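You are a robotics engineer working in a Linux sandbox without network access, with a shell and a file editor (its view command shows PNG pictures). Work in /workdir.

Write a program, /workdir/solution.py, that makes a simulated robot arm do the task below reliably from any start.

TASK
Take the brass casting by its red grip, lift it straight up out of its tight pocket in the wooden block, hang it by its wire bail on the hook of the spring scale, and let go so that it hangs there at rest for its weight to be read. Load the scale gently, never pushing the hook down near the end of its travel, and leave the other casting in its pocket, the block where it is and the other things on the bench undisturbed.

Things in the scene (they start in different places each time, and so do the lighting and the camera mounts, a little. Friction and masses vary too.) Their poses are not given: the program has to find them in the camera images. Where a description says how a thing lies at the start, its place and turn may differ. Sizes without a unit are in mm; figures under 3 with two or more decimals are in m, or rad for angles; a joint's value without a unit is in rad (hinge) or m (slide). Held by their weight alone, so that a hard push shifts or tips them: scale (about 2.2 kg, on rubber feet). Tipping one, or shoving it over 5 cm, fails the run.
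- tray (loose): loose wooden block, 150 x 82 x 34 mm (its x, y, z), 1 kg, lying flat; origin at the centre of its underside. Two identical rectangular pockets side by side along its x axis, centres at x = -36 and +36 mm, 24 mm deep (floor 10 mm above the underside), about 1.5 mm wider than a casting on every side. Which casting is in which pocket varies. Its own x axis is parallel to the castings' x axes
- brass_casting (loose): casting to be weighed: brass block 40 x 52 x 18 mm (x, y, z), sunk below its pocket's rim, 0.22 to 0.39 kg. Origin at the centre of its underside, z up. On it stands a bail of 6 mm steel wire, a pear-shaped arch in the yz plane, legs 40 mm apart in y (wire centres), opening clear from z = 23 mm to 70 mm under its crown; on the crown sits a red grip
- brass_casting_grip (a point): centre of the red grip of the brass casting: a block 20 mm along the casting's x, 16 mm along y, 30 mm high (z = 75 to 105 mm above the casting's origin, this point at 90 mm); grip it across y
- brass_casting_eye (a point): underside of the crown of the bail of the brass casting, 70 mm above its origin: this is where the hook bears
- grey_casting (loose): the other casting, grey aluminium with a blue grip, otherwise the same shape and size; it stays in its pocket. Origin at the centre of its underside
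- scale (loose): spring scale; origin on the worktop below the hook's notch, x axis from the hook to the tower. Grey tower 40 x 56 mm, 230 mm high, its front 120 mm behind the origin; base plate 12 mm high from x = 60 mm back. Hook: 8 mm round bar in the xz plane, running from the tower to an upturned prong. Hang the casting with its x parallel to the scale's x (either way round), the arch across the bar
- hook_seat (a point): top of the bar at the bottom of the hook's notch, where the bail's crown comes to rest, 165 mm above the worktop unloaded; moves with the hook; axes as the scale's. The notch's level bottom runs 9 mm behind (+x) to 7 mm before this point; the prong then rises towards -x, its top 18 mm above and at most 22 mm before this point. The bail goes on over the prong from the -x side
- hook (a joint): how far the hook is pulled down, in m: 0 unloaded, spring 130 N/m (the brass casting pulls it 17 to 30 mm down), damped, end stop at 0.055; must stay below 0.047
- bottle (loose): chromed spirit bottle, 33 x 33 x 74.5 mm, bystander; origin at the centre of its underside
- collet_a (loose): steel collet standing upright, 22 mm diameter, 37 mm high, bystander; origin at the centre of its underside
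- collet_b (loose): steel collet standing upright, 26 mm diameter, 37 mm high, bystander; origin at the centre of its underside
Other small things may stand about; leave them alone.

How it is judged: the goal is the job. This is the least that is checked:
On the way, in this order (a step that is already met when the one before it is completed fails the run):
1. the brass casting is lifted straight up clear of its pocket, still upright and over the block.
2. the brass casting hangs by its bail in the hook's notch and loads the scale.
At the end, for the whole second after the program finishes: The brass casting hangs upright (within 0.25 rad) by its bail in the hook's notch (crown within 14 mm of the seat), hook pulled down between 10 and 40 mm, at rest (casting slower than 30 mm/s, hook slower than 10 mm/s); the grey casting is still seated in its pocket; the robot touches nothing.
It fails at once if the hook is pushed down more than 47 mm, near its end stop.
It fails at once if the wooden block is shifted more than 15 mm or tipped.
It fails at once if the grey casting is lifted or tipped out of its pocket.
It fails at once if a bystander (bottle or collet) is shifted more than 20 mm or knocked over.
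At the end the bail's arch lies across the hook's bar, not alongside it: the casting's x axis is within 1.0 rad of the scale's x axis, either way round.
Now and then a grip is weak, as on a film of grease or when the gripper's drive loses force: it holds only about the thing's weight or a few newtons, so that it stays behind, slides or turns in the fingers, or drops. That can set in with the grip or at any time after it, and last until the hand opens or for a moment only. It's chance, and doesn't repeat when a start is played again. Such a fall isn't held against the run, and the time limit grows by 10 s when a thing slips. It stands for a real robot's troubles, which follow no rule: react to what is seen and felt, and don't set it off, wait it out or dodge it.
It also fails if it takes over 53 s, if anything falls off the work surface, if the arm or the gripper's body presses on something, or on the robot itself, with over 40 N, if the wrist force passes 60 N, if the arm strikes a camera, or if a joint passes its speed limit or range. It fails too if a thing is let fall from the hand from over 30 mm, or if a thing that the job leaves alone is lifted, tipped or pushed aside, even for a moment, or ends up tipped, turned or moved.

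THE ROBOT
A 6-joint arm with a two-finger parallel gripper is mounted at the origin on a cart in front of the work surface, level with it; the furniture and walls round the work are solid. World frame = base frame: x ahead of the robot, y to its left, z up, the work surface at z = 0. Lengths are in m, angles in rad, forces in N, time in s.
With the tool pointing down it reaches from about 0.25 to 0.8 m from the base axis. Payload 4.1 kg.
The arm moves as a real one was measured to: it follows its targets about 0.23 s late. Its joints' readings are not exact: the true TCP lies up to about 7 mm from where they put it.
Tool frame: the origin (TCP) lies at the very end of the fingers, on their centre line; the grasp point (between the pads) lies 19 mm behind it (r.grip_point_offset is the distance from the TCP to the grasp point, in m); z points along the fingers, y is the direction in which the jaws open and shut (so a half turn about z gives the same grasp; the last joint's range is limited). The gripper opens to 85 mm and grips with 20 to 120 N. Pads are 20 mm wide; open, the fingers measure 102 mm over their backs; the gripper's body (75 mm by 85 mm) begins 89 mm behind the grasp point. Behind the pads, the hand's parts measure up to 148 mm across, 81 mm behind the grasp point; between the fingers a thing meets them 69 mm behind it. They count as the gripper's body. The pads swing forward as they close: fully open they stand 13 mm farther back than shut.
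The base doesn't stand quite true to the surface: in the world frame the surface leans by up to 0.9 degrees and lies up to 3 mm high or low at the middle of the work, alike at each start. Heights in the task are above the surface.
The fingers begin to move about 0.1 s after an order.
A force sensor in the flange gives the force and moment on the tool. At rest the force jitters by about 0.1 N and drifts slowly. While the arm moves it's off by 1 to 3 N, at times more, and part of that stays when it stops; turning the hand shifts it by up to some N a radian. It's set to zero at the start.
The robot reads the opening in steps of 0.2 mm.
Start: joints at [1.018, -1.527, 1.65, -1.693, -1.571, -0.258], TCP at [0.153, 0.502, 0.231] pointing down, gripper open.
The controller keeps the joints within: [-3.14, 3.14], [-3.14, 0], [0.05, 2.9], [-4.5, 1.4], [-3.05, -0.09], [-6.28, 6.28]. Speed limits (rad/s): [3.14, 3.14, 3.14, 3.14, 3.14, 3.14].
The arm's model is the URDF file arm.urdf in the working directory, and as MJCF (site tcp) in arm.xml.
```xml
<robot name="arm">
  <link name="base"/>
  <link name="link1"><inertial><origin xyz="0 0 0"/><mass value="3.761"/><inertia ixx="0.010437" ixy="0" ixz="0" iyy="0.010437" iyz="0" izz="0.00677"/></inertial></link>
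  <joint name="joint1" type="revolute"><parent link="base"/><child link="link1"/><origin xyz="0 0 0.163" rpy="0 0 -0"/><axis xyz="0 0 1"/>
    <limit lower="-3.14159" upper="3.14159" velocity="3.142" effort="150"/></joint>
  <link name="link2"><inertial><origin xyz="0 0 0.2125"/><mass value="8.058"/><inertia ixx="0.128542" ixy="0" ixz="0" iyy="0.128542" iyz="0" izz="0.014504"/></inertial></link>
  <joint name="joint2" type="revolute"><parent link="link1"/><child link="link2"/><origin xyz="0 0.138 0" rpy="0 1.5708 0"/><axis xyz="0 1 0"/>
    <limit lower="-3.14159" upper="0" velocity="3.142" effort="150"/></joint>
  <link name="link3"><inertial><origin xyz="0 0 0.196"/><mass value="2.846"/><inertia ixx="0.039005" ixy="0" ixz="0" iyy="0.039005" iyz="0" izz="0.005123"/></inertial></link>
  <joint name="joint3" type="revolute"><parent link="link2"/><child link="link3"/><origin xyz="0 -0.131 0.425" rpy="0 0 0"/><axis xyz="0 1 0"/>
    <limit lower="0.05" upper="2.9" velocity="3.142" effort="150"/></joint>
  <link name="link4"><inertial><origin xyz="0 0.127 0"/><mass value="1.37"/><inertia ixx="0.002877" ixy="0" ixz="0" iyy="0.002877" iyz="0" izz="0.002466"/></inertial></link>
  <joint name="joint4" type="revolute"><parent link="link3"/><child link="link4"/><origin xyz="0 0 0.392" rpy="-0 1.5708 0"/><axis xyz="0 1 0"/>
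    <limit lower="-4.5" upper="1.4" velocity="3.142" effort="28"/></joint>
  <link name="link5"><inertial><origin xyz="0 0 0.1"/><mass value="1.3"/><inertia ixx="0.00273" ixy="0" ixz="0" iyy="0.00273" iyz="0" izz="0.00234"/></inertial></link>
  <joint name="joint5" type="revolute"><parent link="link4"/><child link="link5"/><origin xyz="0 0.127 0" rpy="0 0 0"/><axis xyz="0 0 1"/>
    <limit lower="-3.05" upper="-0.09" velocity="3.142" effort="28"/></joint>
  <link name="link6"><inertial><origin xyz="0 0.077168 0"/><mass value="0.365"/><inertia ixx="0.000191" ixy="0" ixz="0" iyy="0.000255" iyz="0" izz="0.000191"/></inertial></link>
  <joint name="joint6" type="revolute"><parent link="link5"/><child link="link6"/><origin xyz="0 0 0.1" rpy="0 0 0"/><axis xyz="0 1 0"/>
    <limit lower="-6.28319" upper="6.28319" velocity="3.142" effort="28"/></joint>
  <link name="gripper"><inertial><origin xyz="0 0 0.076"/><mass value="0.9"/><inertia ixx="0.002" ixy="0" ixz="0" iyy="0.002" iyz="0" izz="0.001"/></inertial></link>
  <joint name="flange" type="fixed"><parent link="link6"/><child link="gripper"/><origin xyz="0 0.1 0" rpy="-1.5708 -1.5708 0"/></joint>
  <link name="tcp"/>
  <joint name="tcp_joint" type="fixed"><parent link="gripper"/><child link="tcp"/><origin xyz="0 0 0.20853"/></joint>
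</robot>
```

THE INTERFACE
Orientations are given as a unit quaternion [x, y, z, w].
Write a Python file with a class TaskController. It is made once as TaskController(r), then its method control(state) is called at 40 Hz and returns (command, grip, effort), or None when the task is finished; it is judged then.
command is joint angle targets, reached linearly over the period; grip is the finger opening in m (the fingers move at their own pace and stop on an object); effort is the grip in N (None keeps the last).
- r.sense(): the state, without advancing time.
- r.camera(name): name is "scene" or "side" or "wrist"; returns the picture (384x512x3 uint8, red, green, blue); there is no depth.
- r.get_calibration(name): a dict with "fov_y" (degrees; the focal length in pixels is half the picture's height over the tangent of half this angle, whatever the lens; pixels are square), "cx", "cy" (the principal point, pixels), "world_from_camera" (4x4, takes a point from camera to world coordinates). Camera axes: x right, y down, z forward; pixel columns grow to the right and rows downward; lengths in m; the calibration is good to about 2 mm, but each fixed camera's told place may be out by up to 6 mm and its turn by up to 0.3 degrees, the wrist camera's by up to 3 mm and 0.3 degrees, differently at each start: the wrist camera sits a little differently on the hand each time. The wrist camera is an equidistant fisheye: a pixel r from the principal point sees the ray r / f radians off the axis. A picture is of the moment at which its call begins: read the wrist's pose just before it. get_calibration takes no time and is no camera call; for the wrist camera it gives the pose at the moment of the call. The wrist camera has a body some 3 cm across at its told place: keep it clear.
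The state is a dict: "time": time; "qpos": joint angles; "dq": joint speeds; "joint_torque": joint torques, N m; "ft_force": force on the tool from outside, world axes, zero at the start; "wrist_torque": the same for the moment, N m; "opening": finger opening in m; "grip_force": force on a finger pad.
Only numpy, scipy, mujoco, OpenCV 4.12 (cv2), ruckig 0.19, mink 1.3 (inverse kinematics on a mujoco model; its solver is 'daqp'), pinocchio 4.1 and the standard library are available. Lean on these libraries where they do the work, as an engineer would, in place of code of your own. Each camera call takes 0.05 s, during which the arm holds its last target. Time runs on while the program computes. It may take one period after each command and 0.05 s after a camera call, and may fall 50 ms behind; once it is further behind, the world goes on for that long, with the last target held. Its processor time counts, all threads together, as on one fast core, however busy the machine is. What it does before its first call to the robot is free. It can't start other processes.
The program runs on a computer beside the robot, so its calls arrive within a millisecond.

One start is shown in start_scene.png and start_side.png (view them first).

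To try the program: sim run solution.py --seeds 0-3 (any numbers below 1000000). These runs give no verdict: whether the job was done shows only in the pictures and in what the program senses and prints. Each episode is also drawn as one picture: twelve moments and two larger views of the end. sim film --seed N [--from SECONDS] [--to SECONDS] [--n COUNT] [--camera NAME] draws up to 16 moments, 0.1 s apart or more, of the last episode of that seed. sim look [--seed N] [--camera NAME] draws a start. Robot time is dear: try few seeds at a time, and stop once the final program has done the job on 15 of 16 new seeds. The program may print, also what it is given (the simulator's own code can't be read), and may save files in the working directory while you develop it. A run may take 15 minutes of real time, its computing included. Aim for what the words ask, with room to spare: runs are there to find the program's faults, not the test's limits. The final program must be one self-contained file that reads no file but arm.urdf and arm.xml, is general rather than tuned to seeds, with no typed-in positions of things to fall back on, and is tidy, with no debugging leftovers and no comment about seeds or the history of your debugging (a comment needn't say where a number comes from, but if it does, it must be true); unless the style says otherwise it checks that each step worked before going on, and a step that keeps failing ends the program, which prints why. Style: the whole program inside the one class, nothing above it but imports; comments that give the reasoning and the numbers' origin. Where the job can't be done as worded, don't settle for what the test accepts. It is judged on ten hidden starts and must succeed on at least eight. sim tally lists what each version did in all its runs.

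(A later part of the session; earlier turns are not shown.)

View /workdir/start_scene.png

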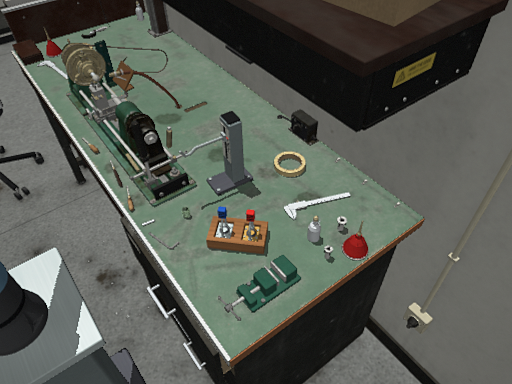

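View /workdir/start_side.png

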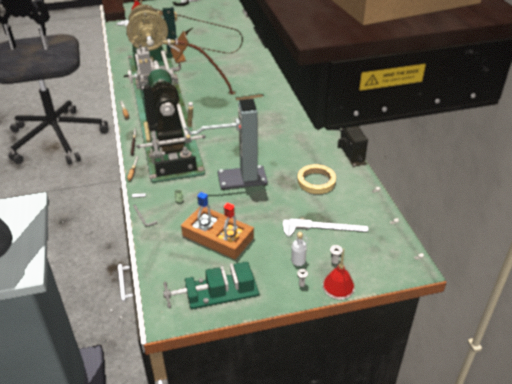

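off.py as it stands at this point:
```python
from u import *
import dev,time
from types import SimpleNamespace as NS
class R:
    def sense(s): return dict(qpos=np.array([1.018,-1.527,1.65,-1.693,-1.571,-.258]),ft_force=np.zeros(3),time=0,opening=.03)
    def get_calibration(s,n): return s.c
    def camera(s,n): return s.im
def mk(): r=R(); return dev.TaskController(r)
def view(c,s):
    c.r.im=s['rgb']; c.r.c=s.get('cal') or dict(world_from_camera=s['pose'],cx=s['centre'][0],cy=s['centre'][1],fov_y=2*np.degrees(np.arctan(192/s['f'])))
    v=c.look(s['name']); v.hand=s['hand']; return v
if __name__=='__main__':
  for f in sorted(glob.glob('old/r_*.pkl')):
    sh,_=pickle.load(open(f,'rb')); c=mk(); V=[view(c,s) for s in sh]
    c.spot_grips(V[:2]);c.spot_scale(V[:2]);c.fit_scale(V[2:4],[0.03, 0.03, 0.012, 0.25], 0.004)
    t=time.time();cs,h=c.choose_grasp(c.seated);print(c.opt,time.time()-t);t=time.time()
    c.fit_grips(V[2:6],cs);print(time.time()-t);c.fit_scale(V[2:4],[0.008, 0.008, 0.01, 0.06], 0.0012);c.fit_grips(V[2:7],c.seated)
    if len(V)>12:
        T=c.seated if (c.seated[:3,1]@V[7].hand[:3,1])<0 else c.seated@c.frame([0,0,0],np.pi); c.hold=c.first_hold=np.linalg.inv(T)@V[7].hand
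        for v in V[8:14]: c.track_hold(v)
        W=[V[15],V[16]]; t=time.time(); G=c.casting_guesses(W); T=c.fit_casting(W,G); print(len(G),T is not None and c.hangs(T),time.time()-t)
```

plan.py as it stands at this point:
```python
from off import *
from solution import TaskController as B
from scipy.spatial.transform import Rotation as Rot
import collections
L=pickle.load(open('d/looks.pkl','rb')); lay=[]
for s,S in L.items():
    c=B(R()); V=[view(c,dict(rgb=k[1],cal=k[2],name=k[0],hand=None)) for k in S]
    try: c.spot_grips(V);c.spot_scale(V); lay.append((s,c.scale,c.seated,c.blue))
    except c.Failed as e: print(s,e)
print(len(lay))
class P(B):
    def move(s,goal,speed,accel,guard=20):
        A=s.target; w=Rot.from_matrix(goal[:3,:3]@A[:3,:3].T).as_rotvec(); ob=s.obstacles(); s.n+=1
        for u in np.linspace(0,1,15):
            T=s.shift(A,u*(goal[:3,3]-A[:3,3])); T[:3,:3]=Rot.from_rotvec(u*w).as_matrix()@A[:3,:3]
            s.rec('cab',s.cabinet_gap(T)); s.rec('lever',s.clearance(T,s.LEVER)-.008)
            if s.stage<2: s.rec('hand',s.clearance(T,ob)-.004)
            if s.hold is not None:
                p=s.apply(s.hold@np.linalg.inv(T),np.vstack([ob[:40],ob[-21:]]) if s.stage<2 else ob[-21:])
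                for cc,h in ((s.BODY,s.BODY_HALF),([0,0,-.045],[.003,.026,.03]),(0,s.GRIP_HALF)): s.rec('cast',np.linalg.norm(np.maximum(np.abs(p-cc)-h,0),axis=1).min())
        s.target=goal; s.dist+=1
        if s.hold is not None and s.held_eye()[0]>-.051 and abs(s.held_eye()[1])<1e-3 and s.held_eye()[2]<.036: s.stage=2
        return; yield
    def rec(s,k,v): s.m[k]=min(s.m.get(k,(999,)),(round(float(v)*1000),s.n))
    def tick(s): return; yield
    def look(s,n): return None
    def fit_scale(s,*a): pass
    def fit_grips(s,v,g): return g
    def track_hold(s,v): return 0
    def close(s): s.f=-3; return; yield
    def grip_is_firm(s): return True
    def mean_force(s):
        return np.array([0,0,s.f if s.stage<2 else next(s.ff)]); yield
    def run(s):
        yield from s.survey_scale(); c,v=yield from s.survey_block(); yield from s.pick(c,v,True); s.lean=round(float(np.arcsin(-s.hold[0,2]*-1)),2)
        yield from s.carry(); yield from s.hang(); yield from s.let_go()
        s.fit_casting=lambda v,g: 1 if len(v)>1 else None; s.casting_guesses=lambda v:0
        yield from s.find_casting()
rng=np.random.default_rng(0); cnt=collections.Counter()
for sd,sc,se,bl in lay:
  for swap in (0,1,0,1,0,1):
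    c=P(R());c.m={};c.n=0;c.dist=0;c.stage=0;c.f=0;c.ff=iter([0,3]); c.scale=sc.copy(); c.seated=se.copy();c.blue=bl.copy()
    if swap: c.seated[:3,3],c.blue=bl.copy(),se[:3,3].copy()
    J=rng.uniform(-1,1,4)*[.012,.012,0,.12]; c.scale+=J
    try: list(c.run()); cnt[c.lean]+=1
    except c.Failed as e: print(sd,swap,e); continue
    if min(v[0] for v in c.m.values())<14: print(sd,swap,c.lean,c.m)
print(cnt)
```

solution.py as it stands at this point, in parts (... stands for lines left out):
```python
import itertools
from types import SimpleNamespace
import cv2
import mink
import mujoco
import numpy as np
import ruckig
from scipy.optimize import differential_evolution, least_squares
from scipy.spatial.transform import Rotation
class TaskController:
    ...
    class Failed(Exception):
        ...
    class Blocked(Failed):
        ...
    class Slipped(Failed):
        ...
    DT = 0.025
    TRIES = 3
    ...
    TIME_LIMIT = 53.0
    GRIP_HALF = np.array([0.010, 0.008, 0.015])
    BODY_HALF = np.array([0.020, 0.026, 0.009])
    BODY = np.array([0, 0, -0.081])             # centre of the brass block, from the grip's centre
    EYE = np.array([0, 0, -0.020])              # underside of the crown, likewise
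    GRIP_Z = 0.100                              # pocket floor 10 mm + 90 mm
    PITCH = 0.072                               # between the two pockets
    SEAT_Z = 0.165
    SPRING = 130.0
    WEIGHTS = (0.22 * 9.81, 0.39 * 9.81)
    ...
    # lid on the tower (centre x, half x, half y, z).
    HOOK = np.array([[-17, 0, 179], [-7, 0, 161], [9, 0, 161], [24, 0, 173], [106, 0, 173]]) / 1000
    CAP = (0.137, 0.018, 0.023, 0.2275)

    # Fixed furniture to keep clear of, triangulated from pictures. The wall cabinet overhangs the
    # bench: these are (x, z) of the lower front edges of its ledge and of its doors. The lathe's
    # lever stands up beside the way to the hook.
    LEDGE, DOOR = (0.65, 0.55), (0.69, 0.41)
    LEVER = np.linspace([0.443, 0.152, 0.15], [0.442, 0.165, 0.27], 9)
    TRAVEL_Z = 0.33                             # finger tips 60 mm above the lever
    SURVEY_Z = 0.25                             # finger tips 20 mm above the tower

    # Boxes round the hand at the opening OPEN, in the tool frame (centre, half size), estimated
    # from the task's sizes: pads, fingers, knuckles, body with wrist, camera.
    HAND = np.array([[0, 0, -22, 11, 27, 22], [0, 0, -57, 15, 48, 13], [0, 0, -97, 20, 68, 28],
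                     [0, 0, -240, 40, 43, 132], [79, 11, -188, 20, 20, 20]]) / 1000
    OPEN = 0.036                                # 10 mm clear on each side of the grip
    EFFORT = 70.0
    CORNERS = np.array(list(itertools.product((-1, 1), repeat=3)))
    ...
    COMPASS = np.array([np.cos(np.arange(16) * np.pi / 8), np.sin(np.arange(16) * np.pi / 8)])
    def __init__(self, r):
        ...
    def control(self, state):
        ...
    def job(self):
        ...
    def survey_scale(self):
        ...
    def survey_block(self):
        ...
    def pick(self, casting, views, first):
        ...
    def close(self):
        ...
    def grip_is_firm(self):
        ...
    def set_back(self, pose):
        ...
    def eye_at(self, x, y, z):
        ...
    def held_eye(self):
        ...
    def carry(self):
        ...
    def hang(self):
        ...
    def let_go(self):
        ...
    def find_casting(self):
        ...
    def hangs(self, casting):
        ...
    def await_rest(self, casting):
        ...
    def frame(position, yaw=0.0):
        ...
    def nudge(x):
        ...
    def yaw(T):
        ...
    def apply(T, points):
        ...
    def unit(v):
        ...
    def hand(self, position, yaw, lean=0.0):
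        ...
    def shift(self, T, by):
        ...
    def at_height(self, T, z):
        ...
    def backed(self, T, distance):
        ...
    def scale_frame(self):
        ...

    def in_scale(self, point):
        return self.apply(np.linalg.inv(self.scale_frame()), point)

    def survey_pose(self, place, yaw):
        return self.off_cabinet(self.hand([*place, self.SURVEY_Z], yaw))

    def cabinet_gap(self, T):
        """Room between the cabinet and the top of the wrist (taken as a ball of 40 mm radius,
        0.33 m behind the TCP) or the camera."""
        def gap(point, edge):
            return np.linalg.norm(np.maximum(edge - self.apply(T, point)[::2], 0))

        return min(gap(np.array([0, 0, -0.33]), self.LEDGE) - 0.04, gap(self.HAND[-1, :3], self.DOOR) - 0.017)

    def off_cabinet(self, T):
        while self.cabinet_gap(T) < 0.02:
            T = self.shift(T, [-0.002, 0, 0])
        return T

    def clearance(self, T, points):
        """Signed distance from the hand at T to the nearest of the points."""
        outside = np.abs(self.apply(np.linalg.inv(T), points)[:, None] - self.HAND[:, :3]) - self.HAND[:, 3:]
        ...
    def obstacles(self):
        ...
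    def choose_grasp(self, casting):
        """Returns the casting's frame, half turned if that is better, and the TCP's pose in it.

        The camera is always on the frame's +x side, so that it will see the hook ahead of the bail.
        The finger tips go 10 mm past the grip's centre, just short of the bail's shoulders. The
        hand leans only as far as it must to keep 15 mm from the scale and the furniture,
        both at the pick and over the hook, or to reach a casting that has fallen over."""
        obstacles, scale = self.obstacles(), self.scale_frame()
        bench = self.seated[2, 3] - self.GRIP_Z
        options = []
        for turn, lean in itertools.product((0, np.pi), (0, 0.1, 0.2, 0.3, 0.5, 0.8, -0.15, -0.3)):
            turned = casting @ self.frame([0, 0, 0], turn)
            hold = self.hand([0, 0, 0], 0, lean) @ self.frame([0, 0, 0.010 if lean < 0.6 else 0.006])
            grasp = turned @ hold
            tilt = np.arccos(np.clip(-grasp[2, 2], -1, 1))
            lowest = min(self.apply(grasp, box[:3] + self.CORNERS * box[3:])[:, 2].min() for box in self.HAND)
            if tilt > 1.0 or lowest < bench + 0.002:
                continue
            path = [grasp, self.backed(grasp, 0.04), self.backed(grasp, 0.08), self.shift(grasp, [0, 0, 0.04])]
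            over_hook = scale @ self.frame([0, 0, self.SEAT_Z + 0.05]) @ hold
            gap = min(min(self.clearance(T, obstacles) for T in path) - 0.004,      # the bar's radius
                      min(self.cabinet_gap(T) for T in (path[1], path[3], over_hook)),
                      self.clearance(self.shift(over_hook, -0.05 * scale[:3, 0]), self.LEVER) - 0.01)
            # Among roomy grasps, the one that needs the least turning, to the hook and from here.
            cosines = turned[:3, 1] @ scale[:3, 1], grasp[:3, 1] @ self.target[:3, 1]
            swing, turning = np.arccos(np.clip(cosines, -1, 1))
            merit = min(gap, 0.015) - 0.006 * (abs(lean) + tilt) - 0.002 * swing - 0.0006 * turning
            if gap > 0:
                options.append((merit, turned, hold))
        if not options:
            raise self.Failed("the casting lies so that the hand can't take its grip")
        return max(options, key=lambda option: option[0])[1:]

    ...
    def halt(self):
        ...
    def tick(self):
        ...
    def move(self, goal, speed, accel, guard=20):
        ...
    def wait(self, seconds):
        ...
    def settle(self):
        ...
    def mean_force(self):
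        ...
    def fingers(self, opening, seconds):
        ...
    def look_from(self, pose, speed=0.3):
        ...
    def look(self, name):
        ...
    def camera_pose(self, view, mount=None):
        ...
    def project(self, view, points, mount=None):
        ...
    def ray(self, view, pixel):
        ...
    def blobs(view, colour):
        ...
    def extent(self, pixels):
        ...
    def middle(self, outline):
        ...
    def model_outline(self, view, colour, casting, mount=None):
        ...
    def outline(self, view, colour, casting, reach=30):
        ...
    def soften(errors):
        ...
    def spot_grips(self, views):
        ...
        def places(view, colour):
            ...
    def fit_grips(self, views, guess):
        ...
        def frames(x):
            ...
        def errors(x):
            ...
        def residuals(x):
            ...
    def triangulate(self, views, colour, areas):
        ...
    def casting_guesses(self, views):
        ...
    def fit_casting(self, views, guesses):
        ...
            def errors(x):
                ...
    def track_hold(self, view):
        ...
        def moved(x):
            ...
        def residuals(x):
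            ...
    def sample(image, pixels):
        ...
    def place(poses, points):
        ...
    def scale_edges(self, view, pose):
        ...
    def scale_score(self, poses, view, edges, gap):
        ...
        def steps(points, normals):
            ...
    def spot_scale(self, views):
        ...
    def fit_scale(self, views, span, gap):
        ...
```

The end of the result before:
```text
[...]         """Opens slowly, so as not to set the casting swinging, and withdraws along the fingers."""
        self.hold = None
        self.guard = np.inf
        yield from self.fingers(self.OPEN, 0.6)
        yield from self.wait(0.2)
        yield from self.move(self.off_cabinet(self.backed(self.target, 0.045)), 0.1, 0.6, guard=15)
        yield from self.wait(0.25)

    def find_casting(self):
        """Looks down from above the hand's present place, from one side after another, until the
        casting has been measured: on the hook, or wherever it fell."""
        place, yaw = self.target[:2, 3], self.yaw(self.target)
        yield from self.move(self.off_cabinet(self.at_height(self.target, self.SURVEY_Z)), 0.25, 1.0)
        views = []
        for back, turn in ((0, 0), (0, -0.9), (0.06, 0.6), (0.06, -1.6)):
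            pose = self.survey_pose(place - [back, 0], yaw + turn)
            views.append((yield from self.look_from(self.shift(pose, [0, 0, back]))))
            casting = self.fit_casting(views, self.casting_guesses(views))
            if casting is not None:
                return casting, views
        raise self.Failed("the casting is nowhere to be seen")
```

```bash
cd /workdir; sim run solution.py --seeds 2001-2008
```

```text
seed 2001: ran (29.67 s, 0.28 s of it while the program computed)
  peaks (forces smoothed over 0.04 s; joint_speed as a share of its limit): {'wrist_N': 5.48, 'joint_speed': 0.59}
  printed:
    The casting hangs at rest in the notch.
seed 2002: ran (28.79 s, 0.27 s of it while the program computed)
  peaks (forces smoothed over 0.04 s; joint_speed as a share of its limit): {'wrist_N': 7.11, 'joint_speed': 0.56}
  printed:
    The casting hangs at rest in the notch.
seed 2003: ran (30.49 s, 0.27 s of it while the program computed)
  peaks (forces smoothed over 0.04 s; joint_speed as a share of its limit): {'wrist_N': 6.5, 'joint_speed': 0.56}
  printed:
    The casting hangs at rest in the notch.
seed 2004: ran (29.27 s, 0.27 s of it while the program computed)
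  peaks (forces smoothed over 0.04 s; joint_speed as a share of its limit): {'wrist_N': 5.46, 'joint_speed': 0.56}
  printed:
    The casting hangs at rest in the notch.
seed 2005: ran (29.13 s, 0.26 s of it while the program computed)
  peaks (forces smoothed over 0.04 s; joint_speed as a share of its limit): {'wrist_N': 6.88, 'joint_speed': 0.56}
  printed:
    The casting hangs at rest in the notch.
seed 2006: ran (29.4 s, 0.25 s of it while the program computed)
  peaks (forces smoothed over 0.04 s; joint_speed as a share of its limit): {'wrist_N': 5.96, 'joint_speed': 0.56}
  printed:
    The casting hangs at rest in the notch.
seed 2007: ran (29.04 s, 0.27 s of it while the program computed)
  peaks (forces smoothed over 0.04 s; joint_speed as a share of its limit): {'wrist_N': 6.89, 'joint_speed': 0.56}
  printed:
    The casting hangs at rest in the notch.
seed 2008: ran (28.93 s, 0.28 s of it while the program computed)
  peaks (forces smoothed over 0.04 s; joint_speed as a share of its limit): {'wrist_N': 6.51, 'joint_speed': 0.56}
  printed:
    The casting hangs at rest in the notch.
seed 2001 drawn, picture: /workdir/pics/film_40_2001.png
seed 2002 drawn, picture: /workdir/pics/film_40_2002.png
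seed 2003 drawn, picture: /workdir/pics/film_40_2003.png
seed 2004 drawn, picture: /workdir/pics/film_40_2004.png
seed 2005 drawn, picture: /workdir/pics/film_40_2005.png
seed 2006 drawn, picture: /workdir/pics/film_40_2006.png
seed 2007 drawn, picture: /workdir/pics/film_40_2007.png
seed 2008 drawn, picture: /workdir/pics/film_40_2008.png
8 run
```

```bash
cd /workdir; sim run solution.py --seeds 2009-2016 | grep -v drawn; python - <<'E'
import cv2,glob,numpy as np,os
ims=[]
for s in range(2001,2017):
    f=max(glob.glob(f'pics/film_*_{s}.png'),key=os.path.getmtime); im=cv2.imread(f)[675+60:675+380,600+130:600+480]
    im=cv2.resize(im,None,fx=1.4,fy=1.4,interpolation=cv2.INTER_CUBIC); cv2.putText(im,str(s),(5,25),0,.8,(0,255,255),2); ims.append(im)
cv2.imwrite('m.png',np.vstack([np.hstack(ims[i:i+4]) for i in range(0,16,4)]))
E
```

View /workdir/m.png

```text
seed 2009: ran (29.57 s, 0.28 s of it while the program computed)
  peaks (forces smoothed over 0.04 s; joint_speed as a share of its limit): {'wrist_N': 5.9, 'joint_speed': 0.6}
  printed:
    The casting hangs at rest in the notch.
seed 2010: stopped at 9.36 s: the arm or the gripper's body pressed on something with over 40 N (arm wrist2 on wall_cabinet_c6) (9.36 s, 0.22 s of it while the program computed)
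  peaks (forces smoothed over 0.04 s; joint_speed as a share of its limit): {'wrist_N': 3.58, 'joint_speed': 0.56}
seed 2011: ran (40.8 s, 0.35 s of it while the program computed)
  peaks (forces smoothed over 0.04 s; joint_speed as a share of its limit): {'wrist_N': 4.96, 'joint_speed': 0.57}
  printed:
    Looking for the casting again: it dropped out of the fingers.
    The casting hangs at rest in the notch.
seed 2012: ran (29.12 s, 0.25 s of it while the program computed)
  peaks (forces smoothed over 0.04 s; joint_speed as a share of its limit): {'wrist_N': 6.6, 'joint_speed': 0.56}
  printed:
    The casting hangs at rest in the notch.
seed 2013: ran (29.22 s, 0.27 s of it while the program computed)
  peaks (forces smoothed over 0.04 s; joint_speed as a share of its limit): {'wrist_N': 7.19, 'joint_speed': 0.56}
  printed:
    The casting hangs at rest in the notch.
seed 2014: ran (29.13 s, 0.26 s of it while the program computed)
  peaks (forces smoothed over 0.04 s; joint_speed as a share of its limit): {'wrist_N': 7.23, 'joint_speed': 0.56}
  printed:
    The casting hangs at rest in the notch.
seed 2015: ran (29.46 s, 0.26 s of it while the program computed)
  peaks (forces smoothed over 0.04 s; joint_speed as a share of its limit): {'wrist_N': 8.7, 'joint_speed': 0.56}
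  printed:
    The casting hangs at rest in the notch.
seed 2016: ran (29.01 s, 0.21 s of it while the program computed)
  peaks (forces smoothed over 0.04 s; joint_speed as a share of its limit): {'wrist_N': 7.62, 'joint_speed': 0.56}
  printed:
    The casting hangs at rest in the notch.
8 run
```

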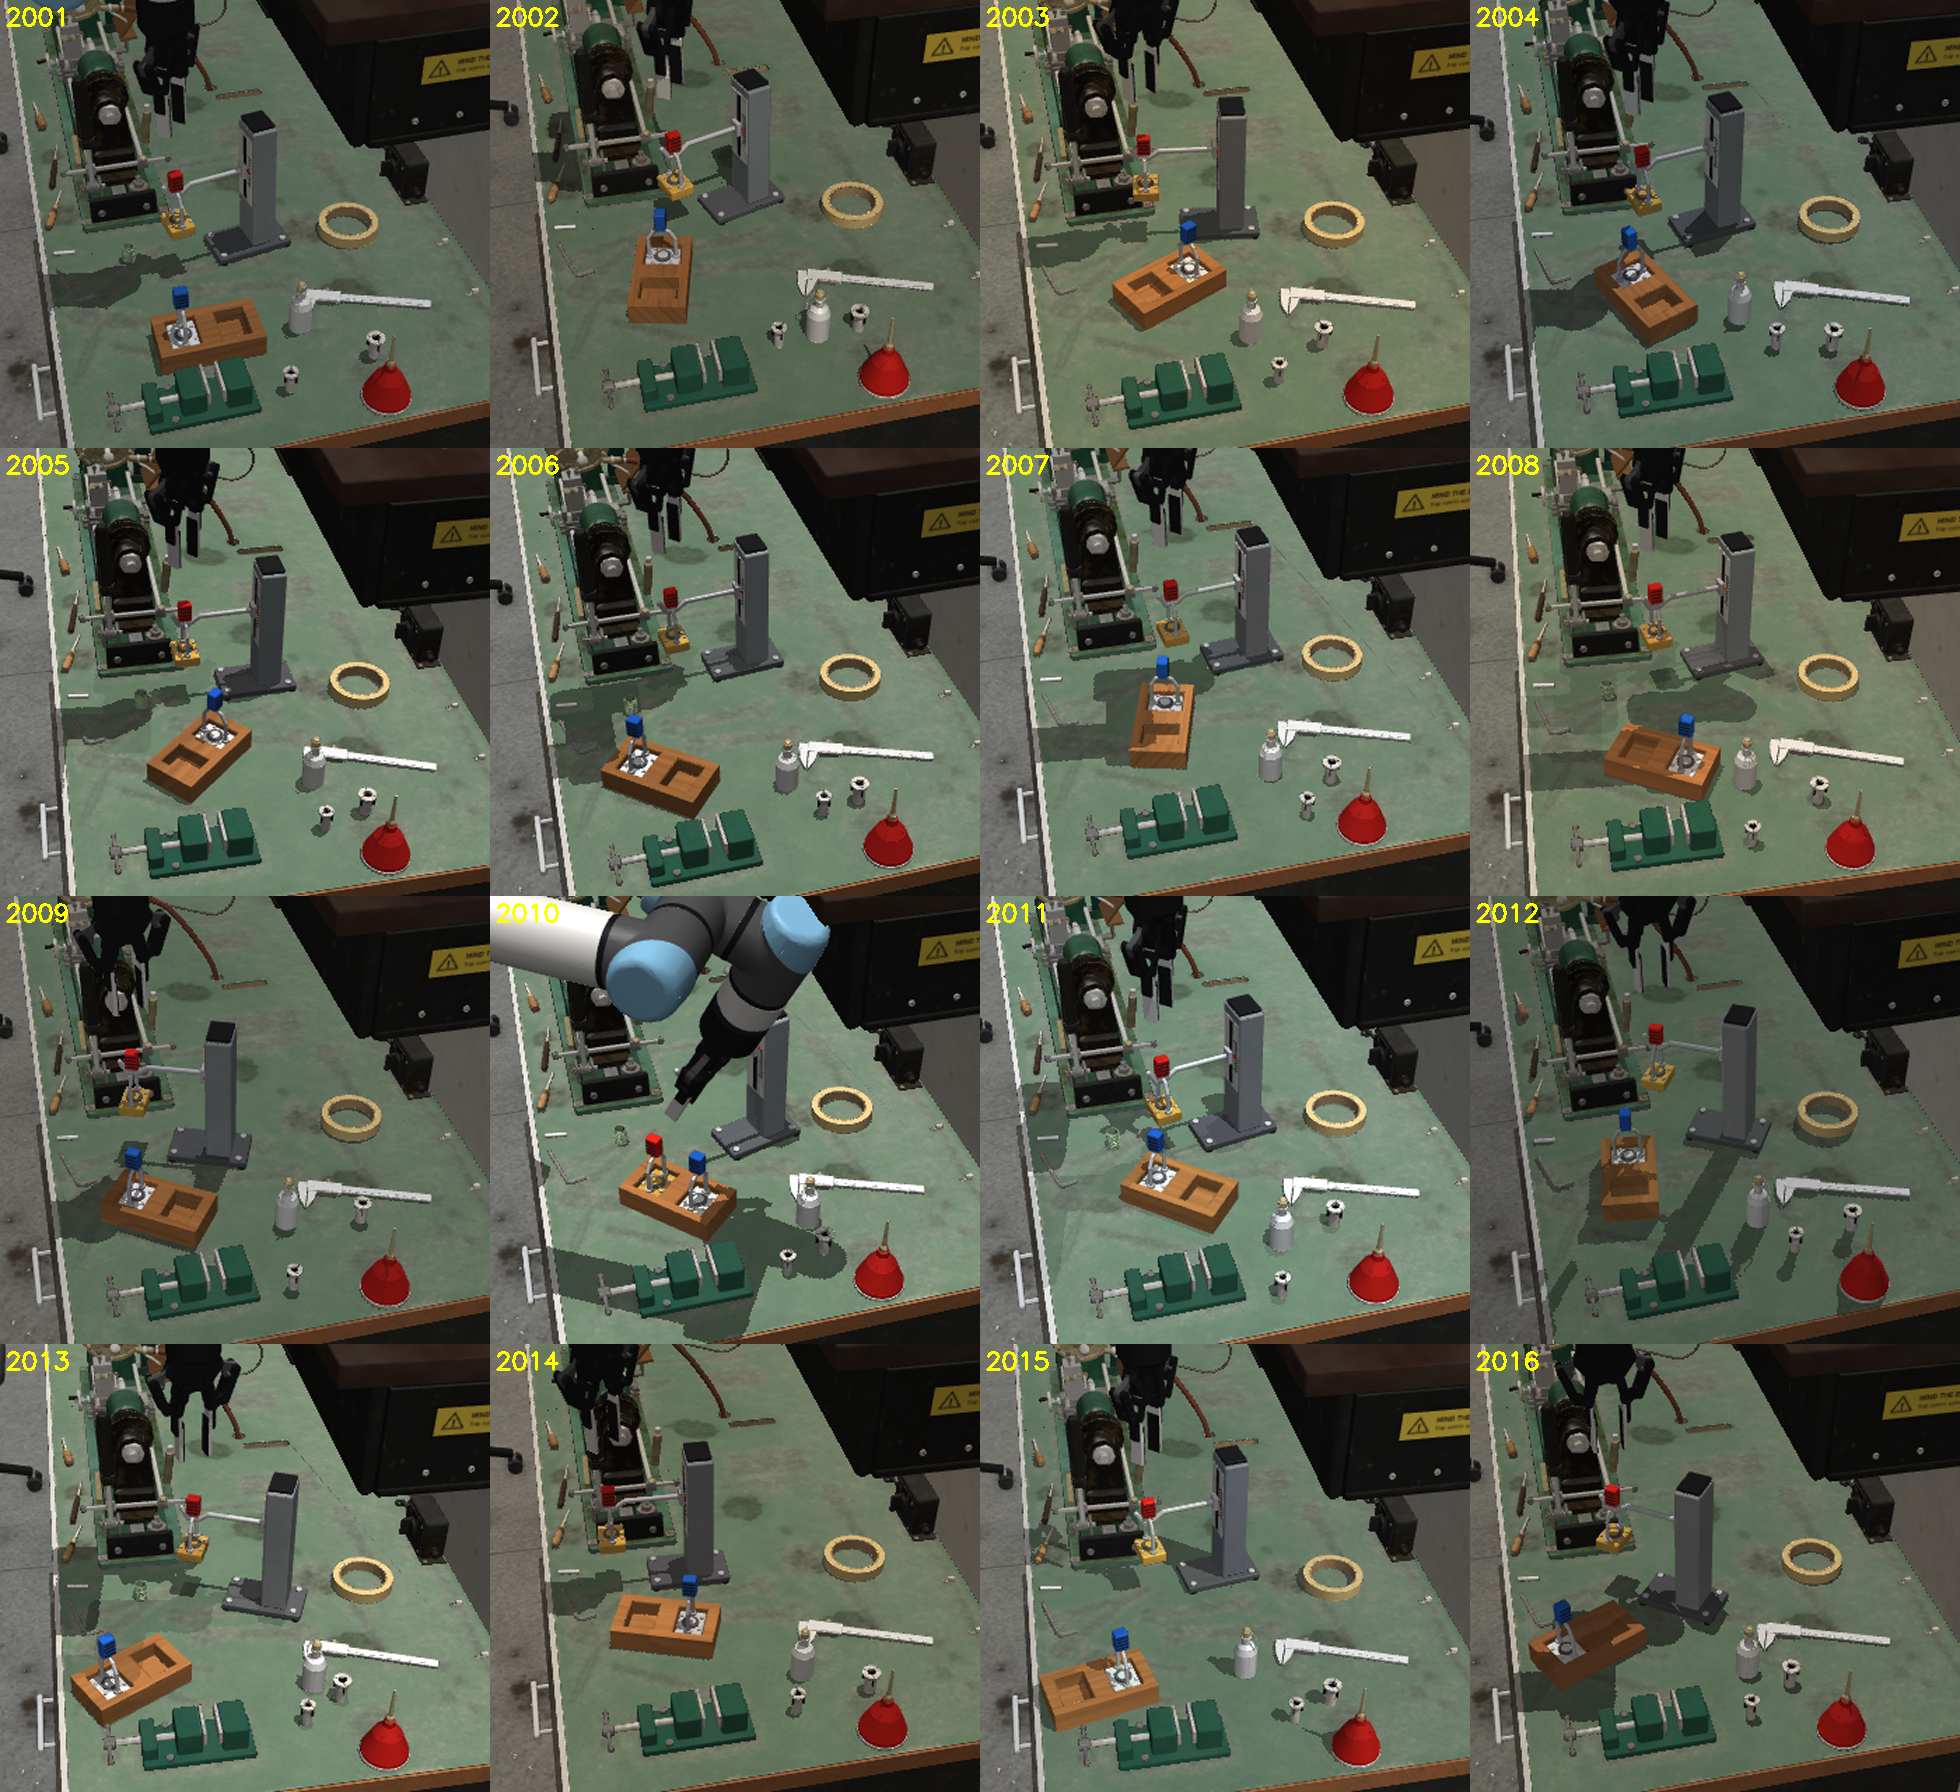

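```bash
cd /workdir; cat > st.py <<'E'
import pickle
class TaskController:
    def __init__(s,r):
        S=[(n,r.camera(n),r.get_calibration(n),None) for n in ('scene','side')]; pickle.dump(S,open('d/s2010.pkl','wb'))
    def control(s,st): return None
E
sim run st.py --seeds 2010 | head -1; cat > opt.py <<'E'
from off import *
import solution,inspect,textwrap
src=open('solution.py').read().replace("            if gap > 0:","            print(round(turn,1),lean,'pick %.0f cab %.0f merit %.1f'%(1000*(min(self.clearance(T, obstacles) for T in path)-.004),1000*min(self.cabinet_gap(T) for T in (path[1], path[3], over_hook)),merit*1000),round(swing,2))\n            if gap > 0:")
ns={};exec(src,ns);c=ns['TaskController'](R())
V=[view(c,dict(rgb=k[1],cal=k[2],name=k[0],hand=None)) for k in pickle.load(open('d/s2010.pkl','rb'))]
c.spot_grips(V);c.spot_scale(V);print(c.scale,c.seated[:3,3],c.blue,c.in_scale(c.seated[:3,3]),c.in_scale(c.blue));c.choose_grasp(c.seated)
E
python opt.py; cp pics/film_*_2010.png m2.png 2>/dev/null || cp $(ls -t pics/film_*_2010.png | tail -1) m2.png
```

View /workdir/m2.png

```text
seed 2010: ran (1.4 s)
[ 0.5745 -0.0166  0.      0.3084] [ 0.5129 -0.0877  0.1   ] [ 0.5651 -0.1371  0.1   ] [-0.0803 -0.049   0.1   ] [-0.0455 -0.112   0.1   ]
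0 0 pick 7 cab 24 merit 3.7 1.07
0 0.1 pick 7 cab 38 merit 2.5 1.07
0 0.2 pick 7 cab 55 merit 1.3 1.07
0 0.3 pick 7 cab 73 merit 0.1 1.07
0 0.5 pick 9 cab 110 merit -0.2 1.07
0 0.8 pick 25 cab 168 merit 2.0 1.07
0 -0.15 pick 8 cab -5 merit -9.9 1.07
0 -0.3 pick 14 cab -11 merit -17.7 1.07
3.1 0 pick 7 cab 24 merit 2.3 2.08
3.1 0.1 pick 7 cab 38 merit 1.1 2.08
3.1 0.2 pick 10 cab 55 merit 2.3 2.08
3.1 0.3 pick 14 cab 73 merit 5.9 2.08
3.1 0.5 pick 23 cab 92 merit 4.2 2.08
3.1 0.8 pick 11 cab 119 merit -3.6 2.08
3.1 -0.15 pick 7 cab -5 merit -11.3 2.08
3.1 -0.3 pick 7 cab -11 merit -19.1 2.08
```

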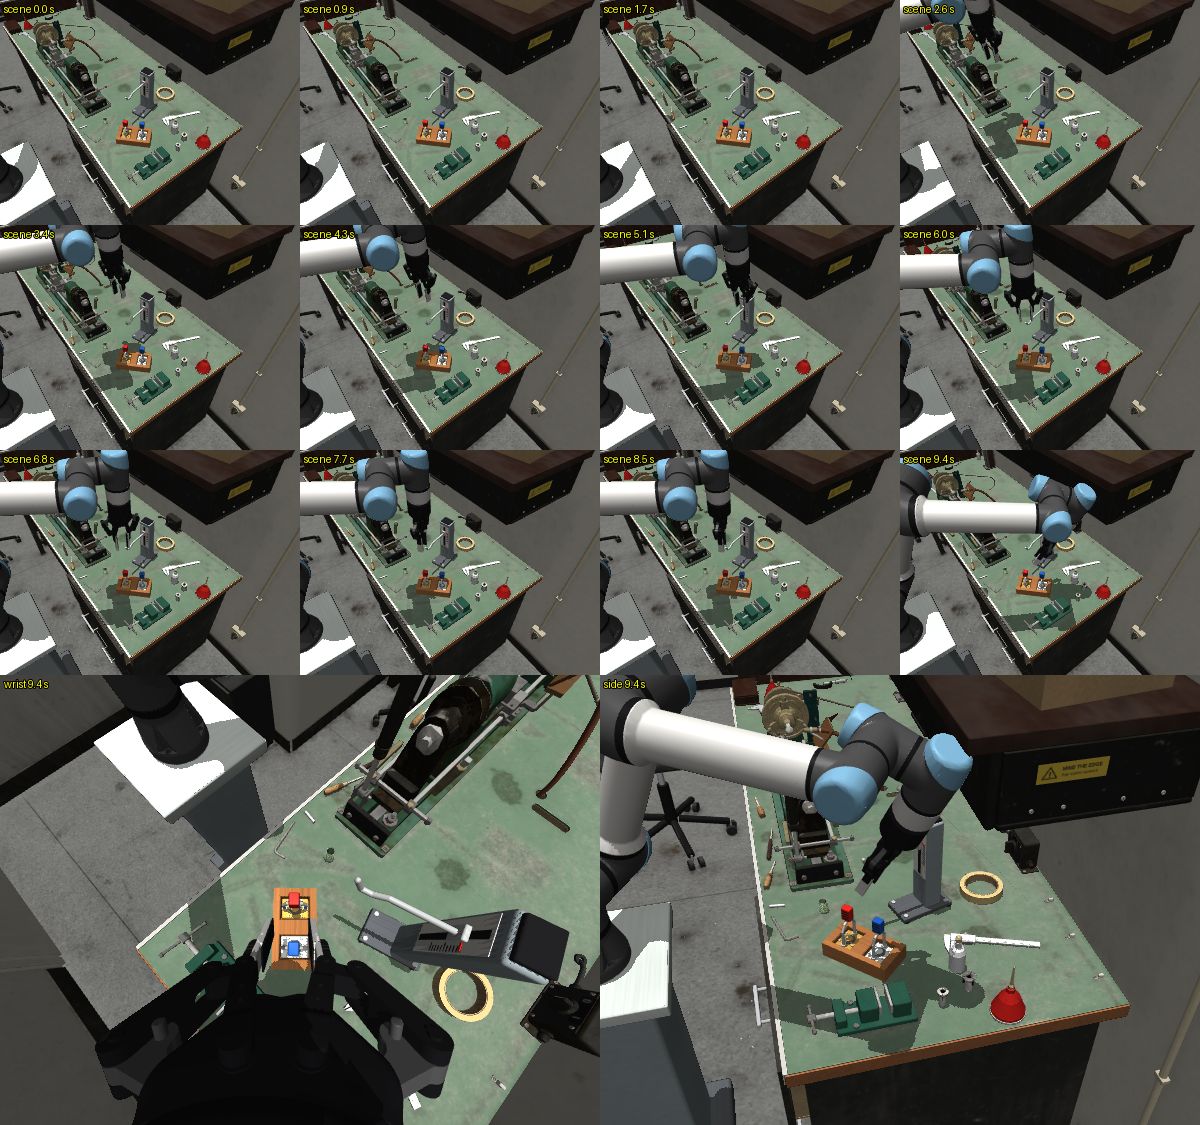

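```bash
cd /workdir; python - <<'E'
s=open('solution.py').read()
def rep(a,b):
    global s
    assert a in s,a
    s=s.replace(a,b)
rep("    LEDGE, DOOR = (0.65, 0.55), (0.69, 0.41)\n","    CABINET = np.array([[0.65, 0.55], [0.69, 0.41]])\n")
a=s.index("    def cabinet_gap"); b=s.index("    def off_cabinet")
s=s[:a]+'''    def cabinet_gap(self, T):
        """Room between the cabinet and the wrist or the camera. The wrist is taken as two balls of
        40 mm radius, 0.25 and 0.33 m behind the TCP, the camera as one of 17 mm."""
        balls = self.apply(T, np.array([[0, 0, -0.25], [0, 0, -0.33], self.HAND[-1, :3]]))
        distances = np.linalg.norm(np.maximum(self.CABINET[:, None] - balls[:, ::2], 0), axis=2)
        return (distances - [0.04, 0.04, 0.017]).min()

'''+s[b:]
rep('''    def off_cabinet(self, T):
''','''    def off_cabinet(self, T):
        """The pose, drawn back towards the robot as far as needed for 20 mm of room."""
''')
rep('''            gap = min(min(self.clearance(T, obstacles) for T in path) - 0.004,      # the bar's radius
''','''            # The high ends of the approach and the lift are drawn back from the cabinet; by more
            # than 55 mm, the rising casting could meet the other one's grip.
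            drawn_back = max((T - self.off_cabinet(T))[0, 3]
                             for T in (self.backed(grasp, 0.11), self.at_height(grasp, over_hook[2, 3] + 0.015)))
            gap = min(min(self.clearance(T, obstacles) for T in path) - 0.004,      # the bar's radius
                      0.055 - drawn_back,
''')
rep("0.006 * (abs(lean) + tilt)","0.01 * (abs(lean) + tilt)")
open('solution.py','w').write(s)
p=open('plan.py').read()
p=p.replace("print(len(lay))","c=B(R()); V=[view(c,dict(rgb=k[1],cal=k[2],name=k[0],hand=None)) for k in pickle.load(open('d/s2010.pkl','rb'))]; c.spot_grips(V);c.spot_scale(V); lay+=[(2010,c.scale,c.seated,c.blue)]*4")
p=p.replace("for swap in (0,1,0,1,0,1):","for swap in (0,1)*7:").replace("*[.012,.012,0,.12]; c.scale+=J","*[.015,.03,0,.2]-[0,.02,0,0]; c.scale+=J\n    if min(np.linalg.norm(c.in_scale(p)[:2]-[np.clip(c.in_scale(p)[0],-.01,.14),0]) for p in (c.blue,c.seated[:3,3]))<.06: continue")
p=p.replace("<14:","<7:")
open('plan.py','w').write(p)
E
python mkdev.py; python opt.py | tail -16; time python plan.py
```

```text
0 0 pick 7 cab 24 merit 3.7 1.07
0 0.1 pick 7 cab 38 merit 1.7 1.07
0 0.2 pick 7 cab 55 merit -0.3 1.07
0 0.3 pick 7 cab 73 merit -2.3 1.07
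0 0.5 pick 9 cab 110 merit -4.2 1.07
0 0.8 pick 25 cab 168 merit -4.4 1.07
0 -0.15 pick 8 cab -5 merit -11.1 1.07
0 -0.3 pick 14 cab -15 merit -23.9 1.07
3.1 0 pick 7 cab 24 merit 2.3 2.08
3.1 0.1 pick 7 cab 38 merit 0.3 2.08
3.1 0.2 pick 10 cab 55 merit 0.7 2.08
3.1 0.3 pick 14 cab 60 merit 3.5 2.08
3.1 0.5 pick 23 cab 12 merit -3.0 2.08
3.1 0.8 pick 11 cab 5 merit -75.8 2.08
3.1 -0.15 pick 7 cab -5 merit -12.5 2.08
3.1 -0.3 pick 7 cab -15 merit -25.4 2.08
110 0 0.5 {'cab': (5, 8), 'lever': (24, 13), 'hand': (1, 10), 'cast': (26, 13)}
110 0 0.5 {'cab': (5, 8), 'lever': (5, 14), 'hand': (3, 10), 'cast': (24, 14)}
120 1 0.3 {'cab': (78, 6), 'lever': (40, 18), 'hand': (4, 10), 'cast': (24, 14)}
120 1 the casting lies so that the hand can't take its grip
120 1 -0.15 {'cab': (43, 7), 'lever': (44, 18), 'hand': (0, 8), 'cast': (24, 14)}
120 0 -0.15 {'cab': (16, 6), 'lever': (66, 18), 'hand': (3, 12), 'cast': (22, 12)}
120 1 the casting lies so that the hand can't take its grip
124 0 the casting lies so that the hand can't take its grip
2010 0 0.0 {'cab': (15, 21), 'lever': (53, 2), 'hand': (5, 9), 'cast': (26, 13)}
Counter({0.0: 465, 0.1: 14, 0.5: 13, 0.3: 8, -0.15: 8, 0.2: 2, 0.8: 2, -0.3: 1})

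real	0m47.559s
user	0m48.018s
sys	0m0.443s
```

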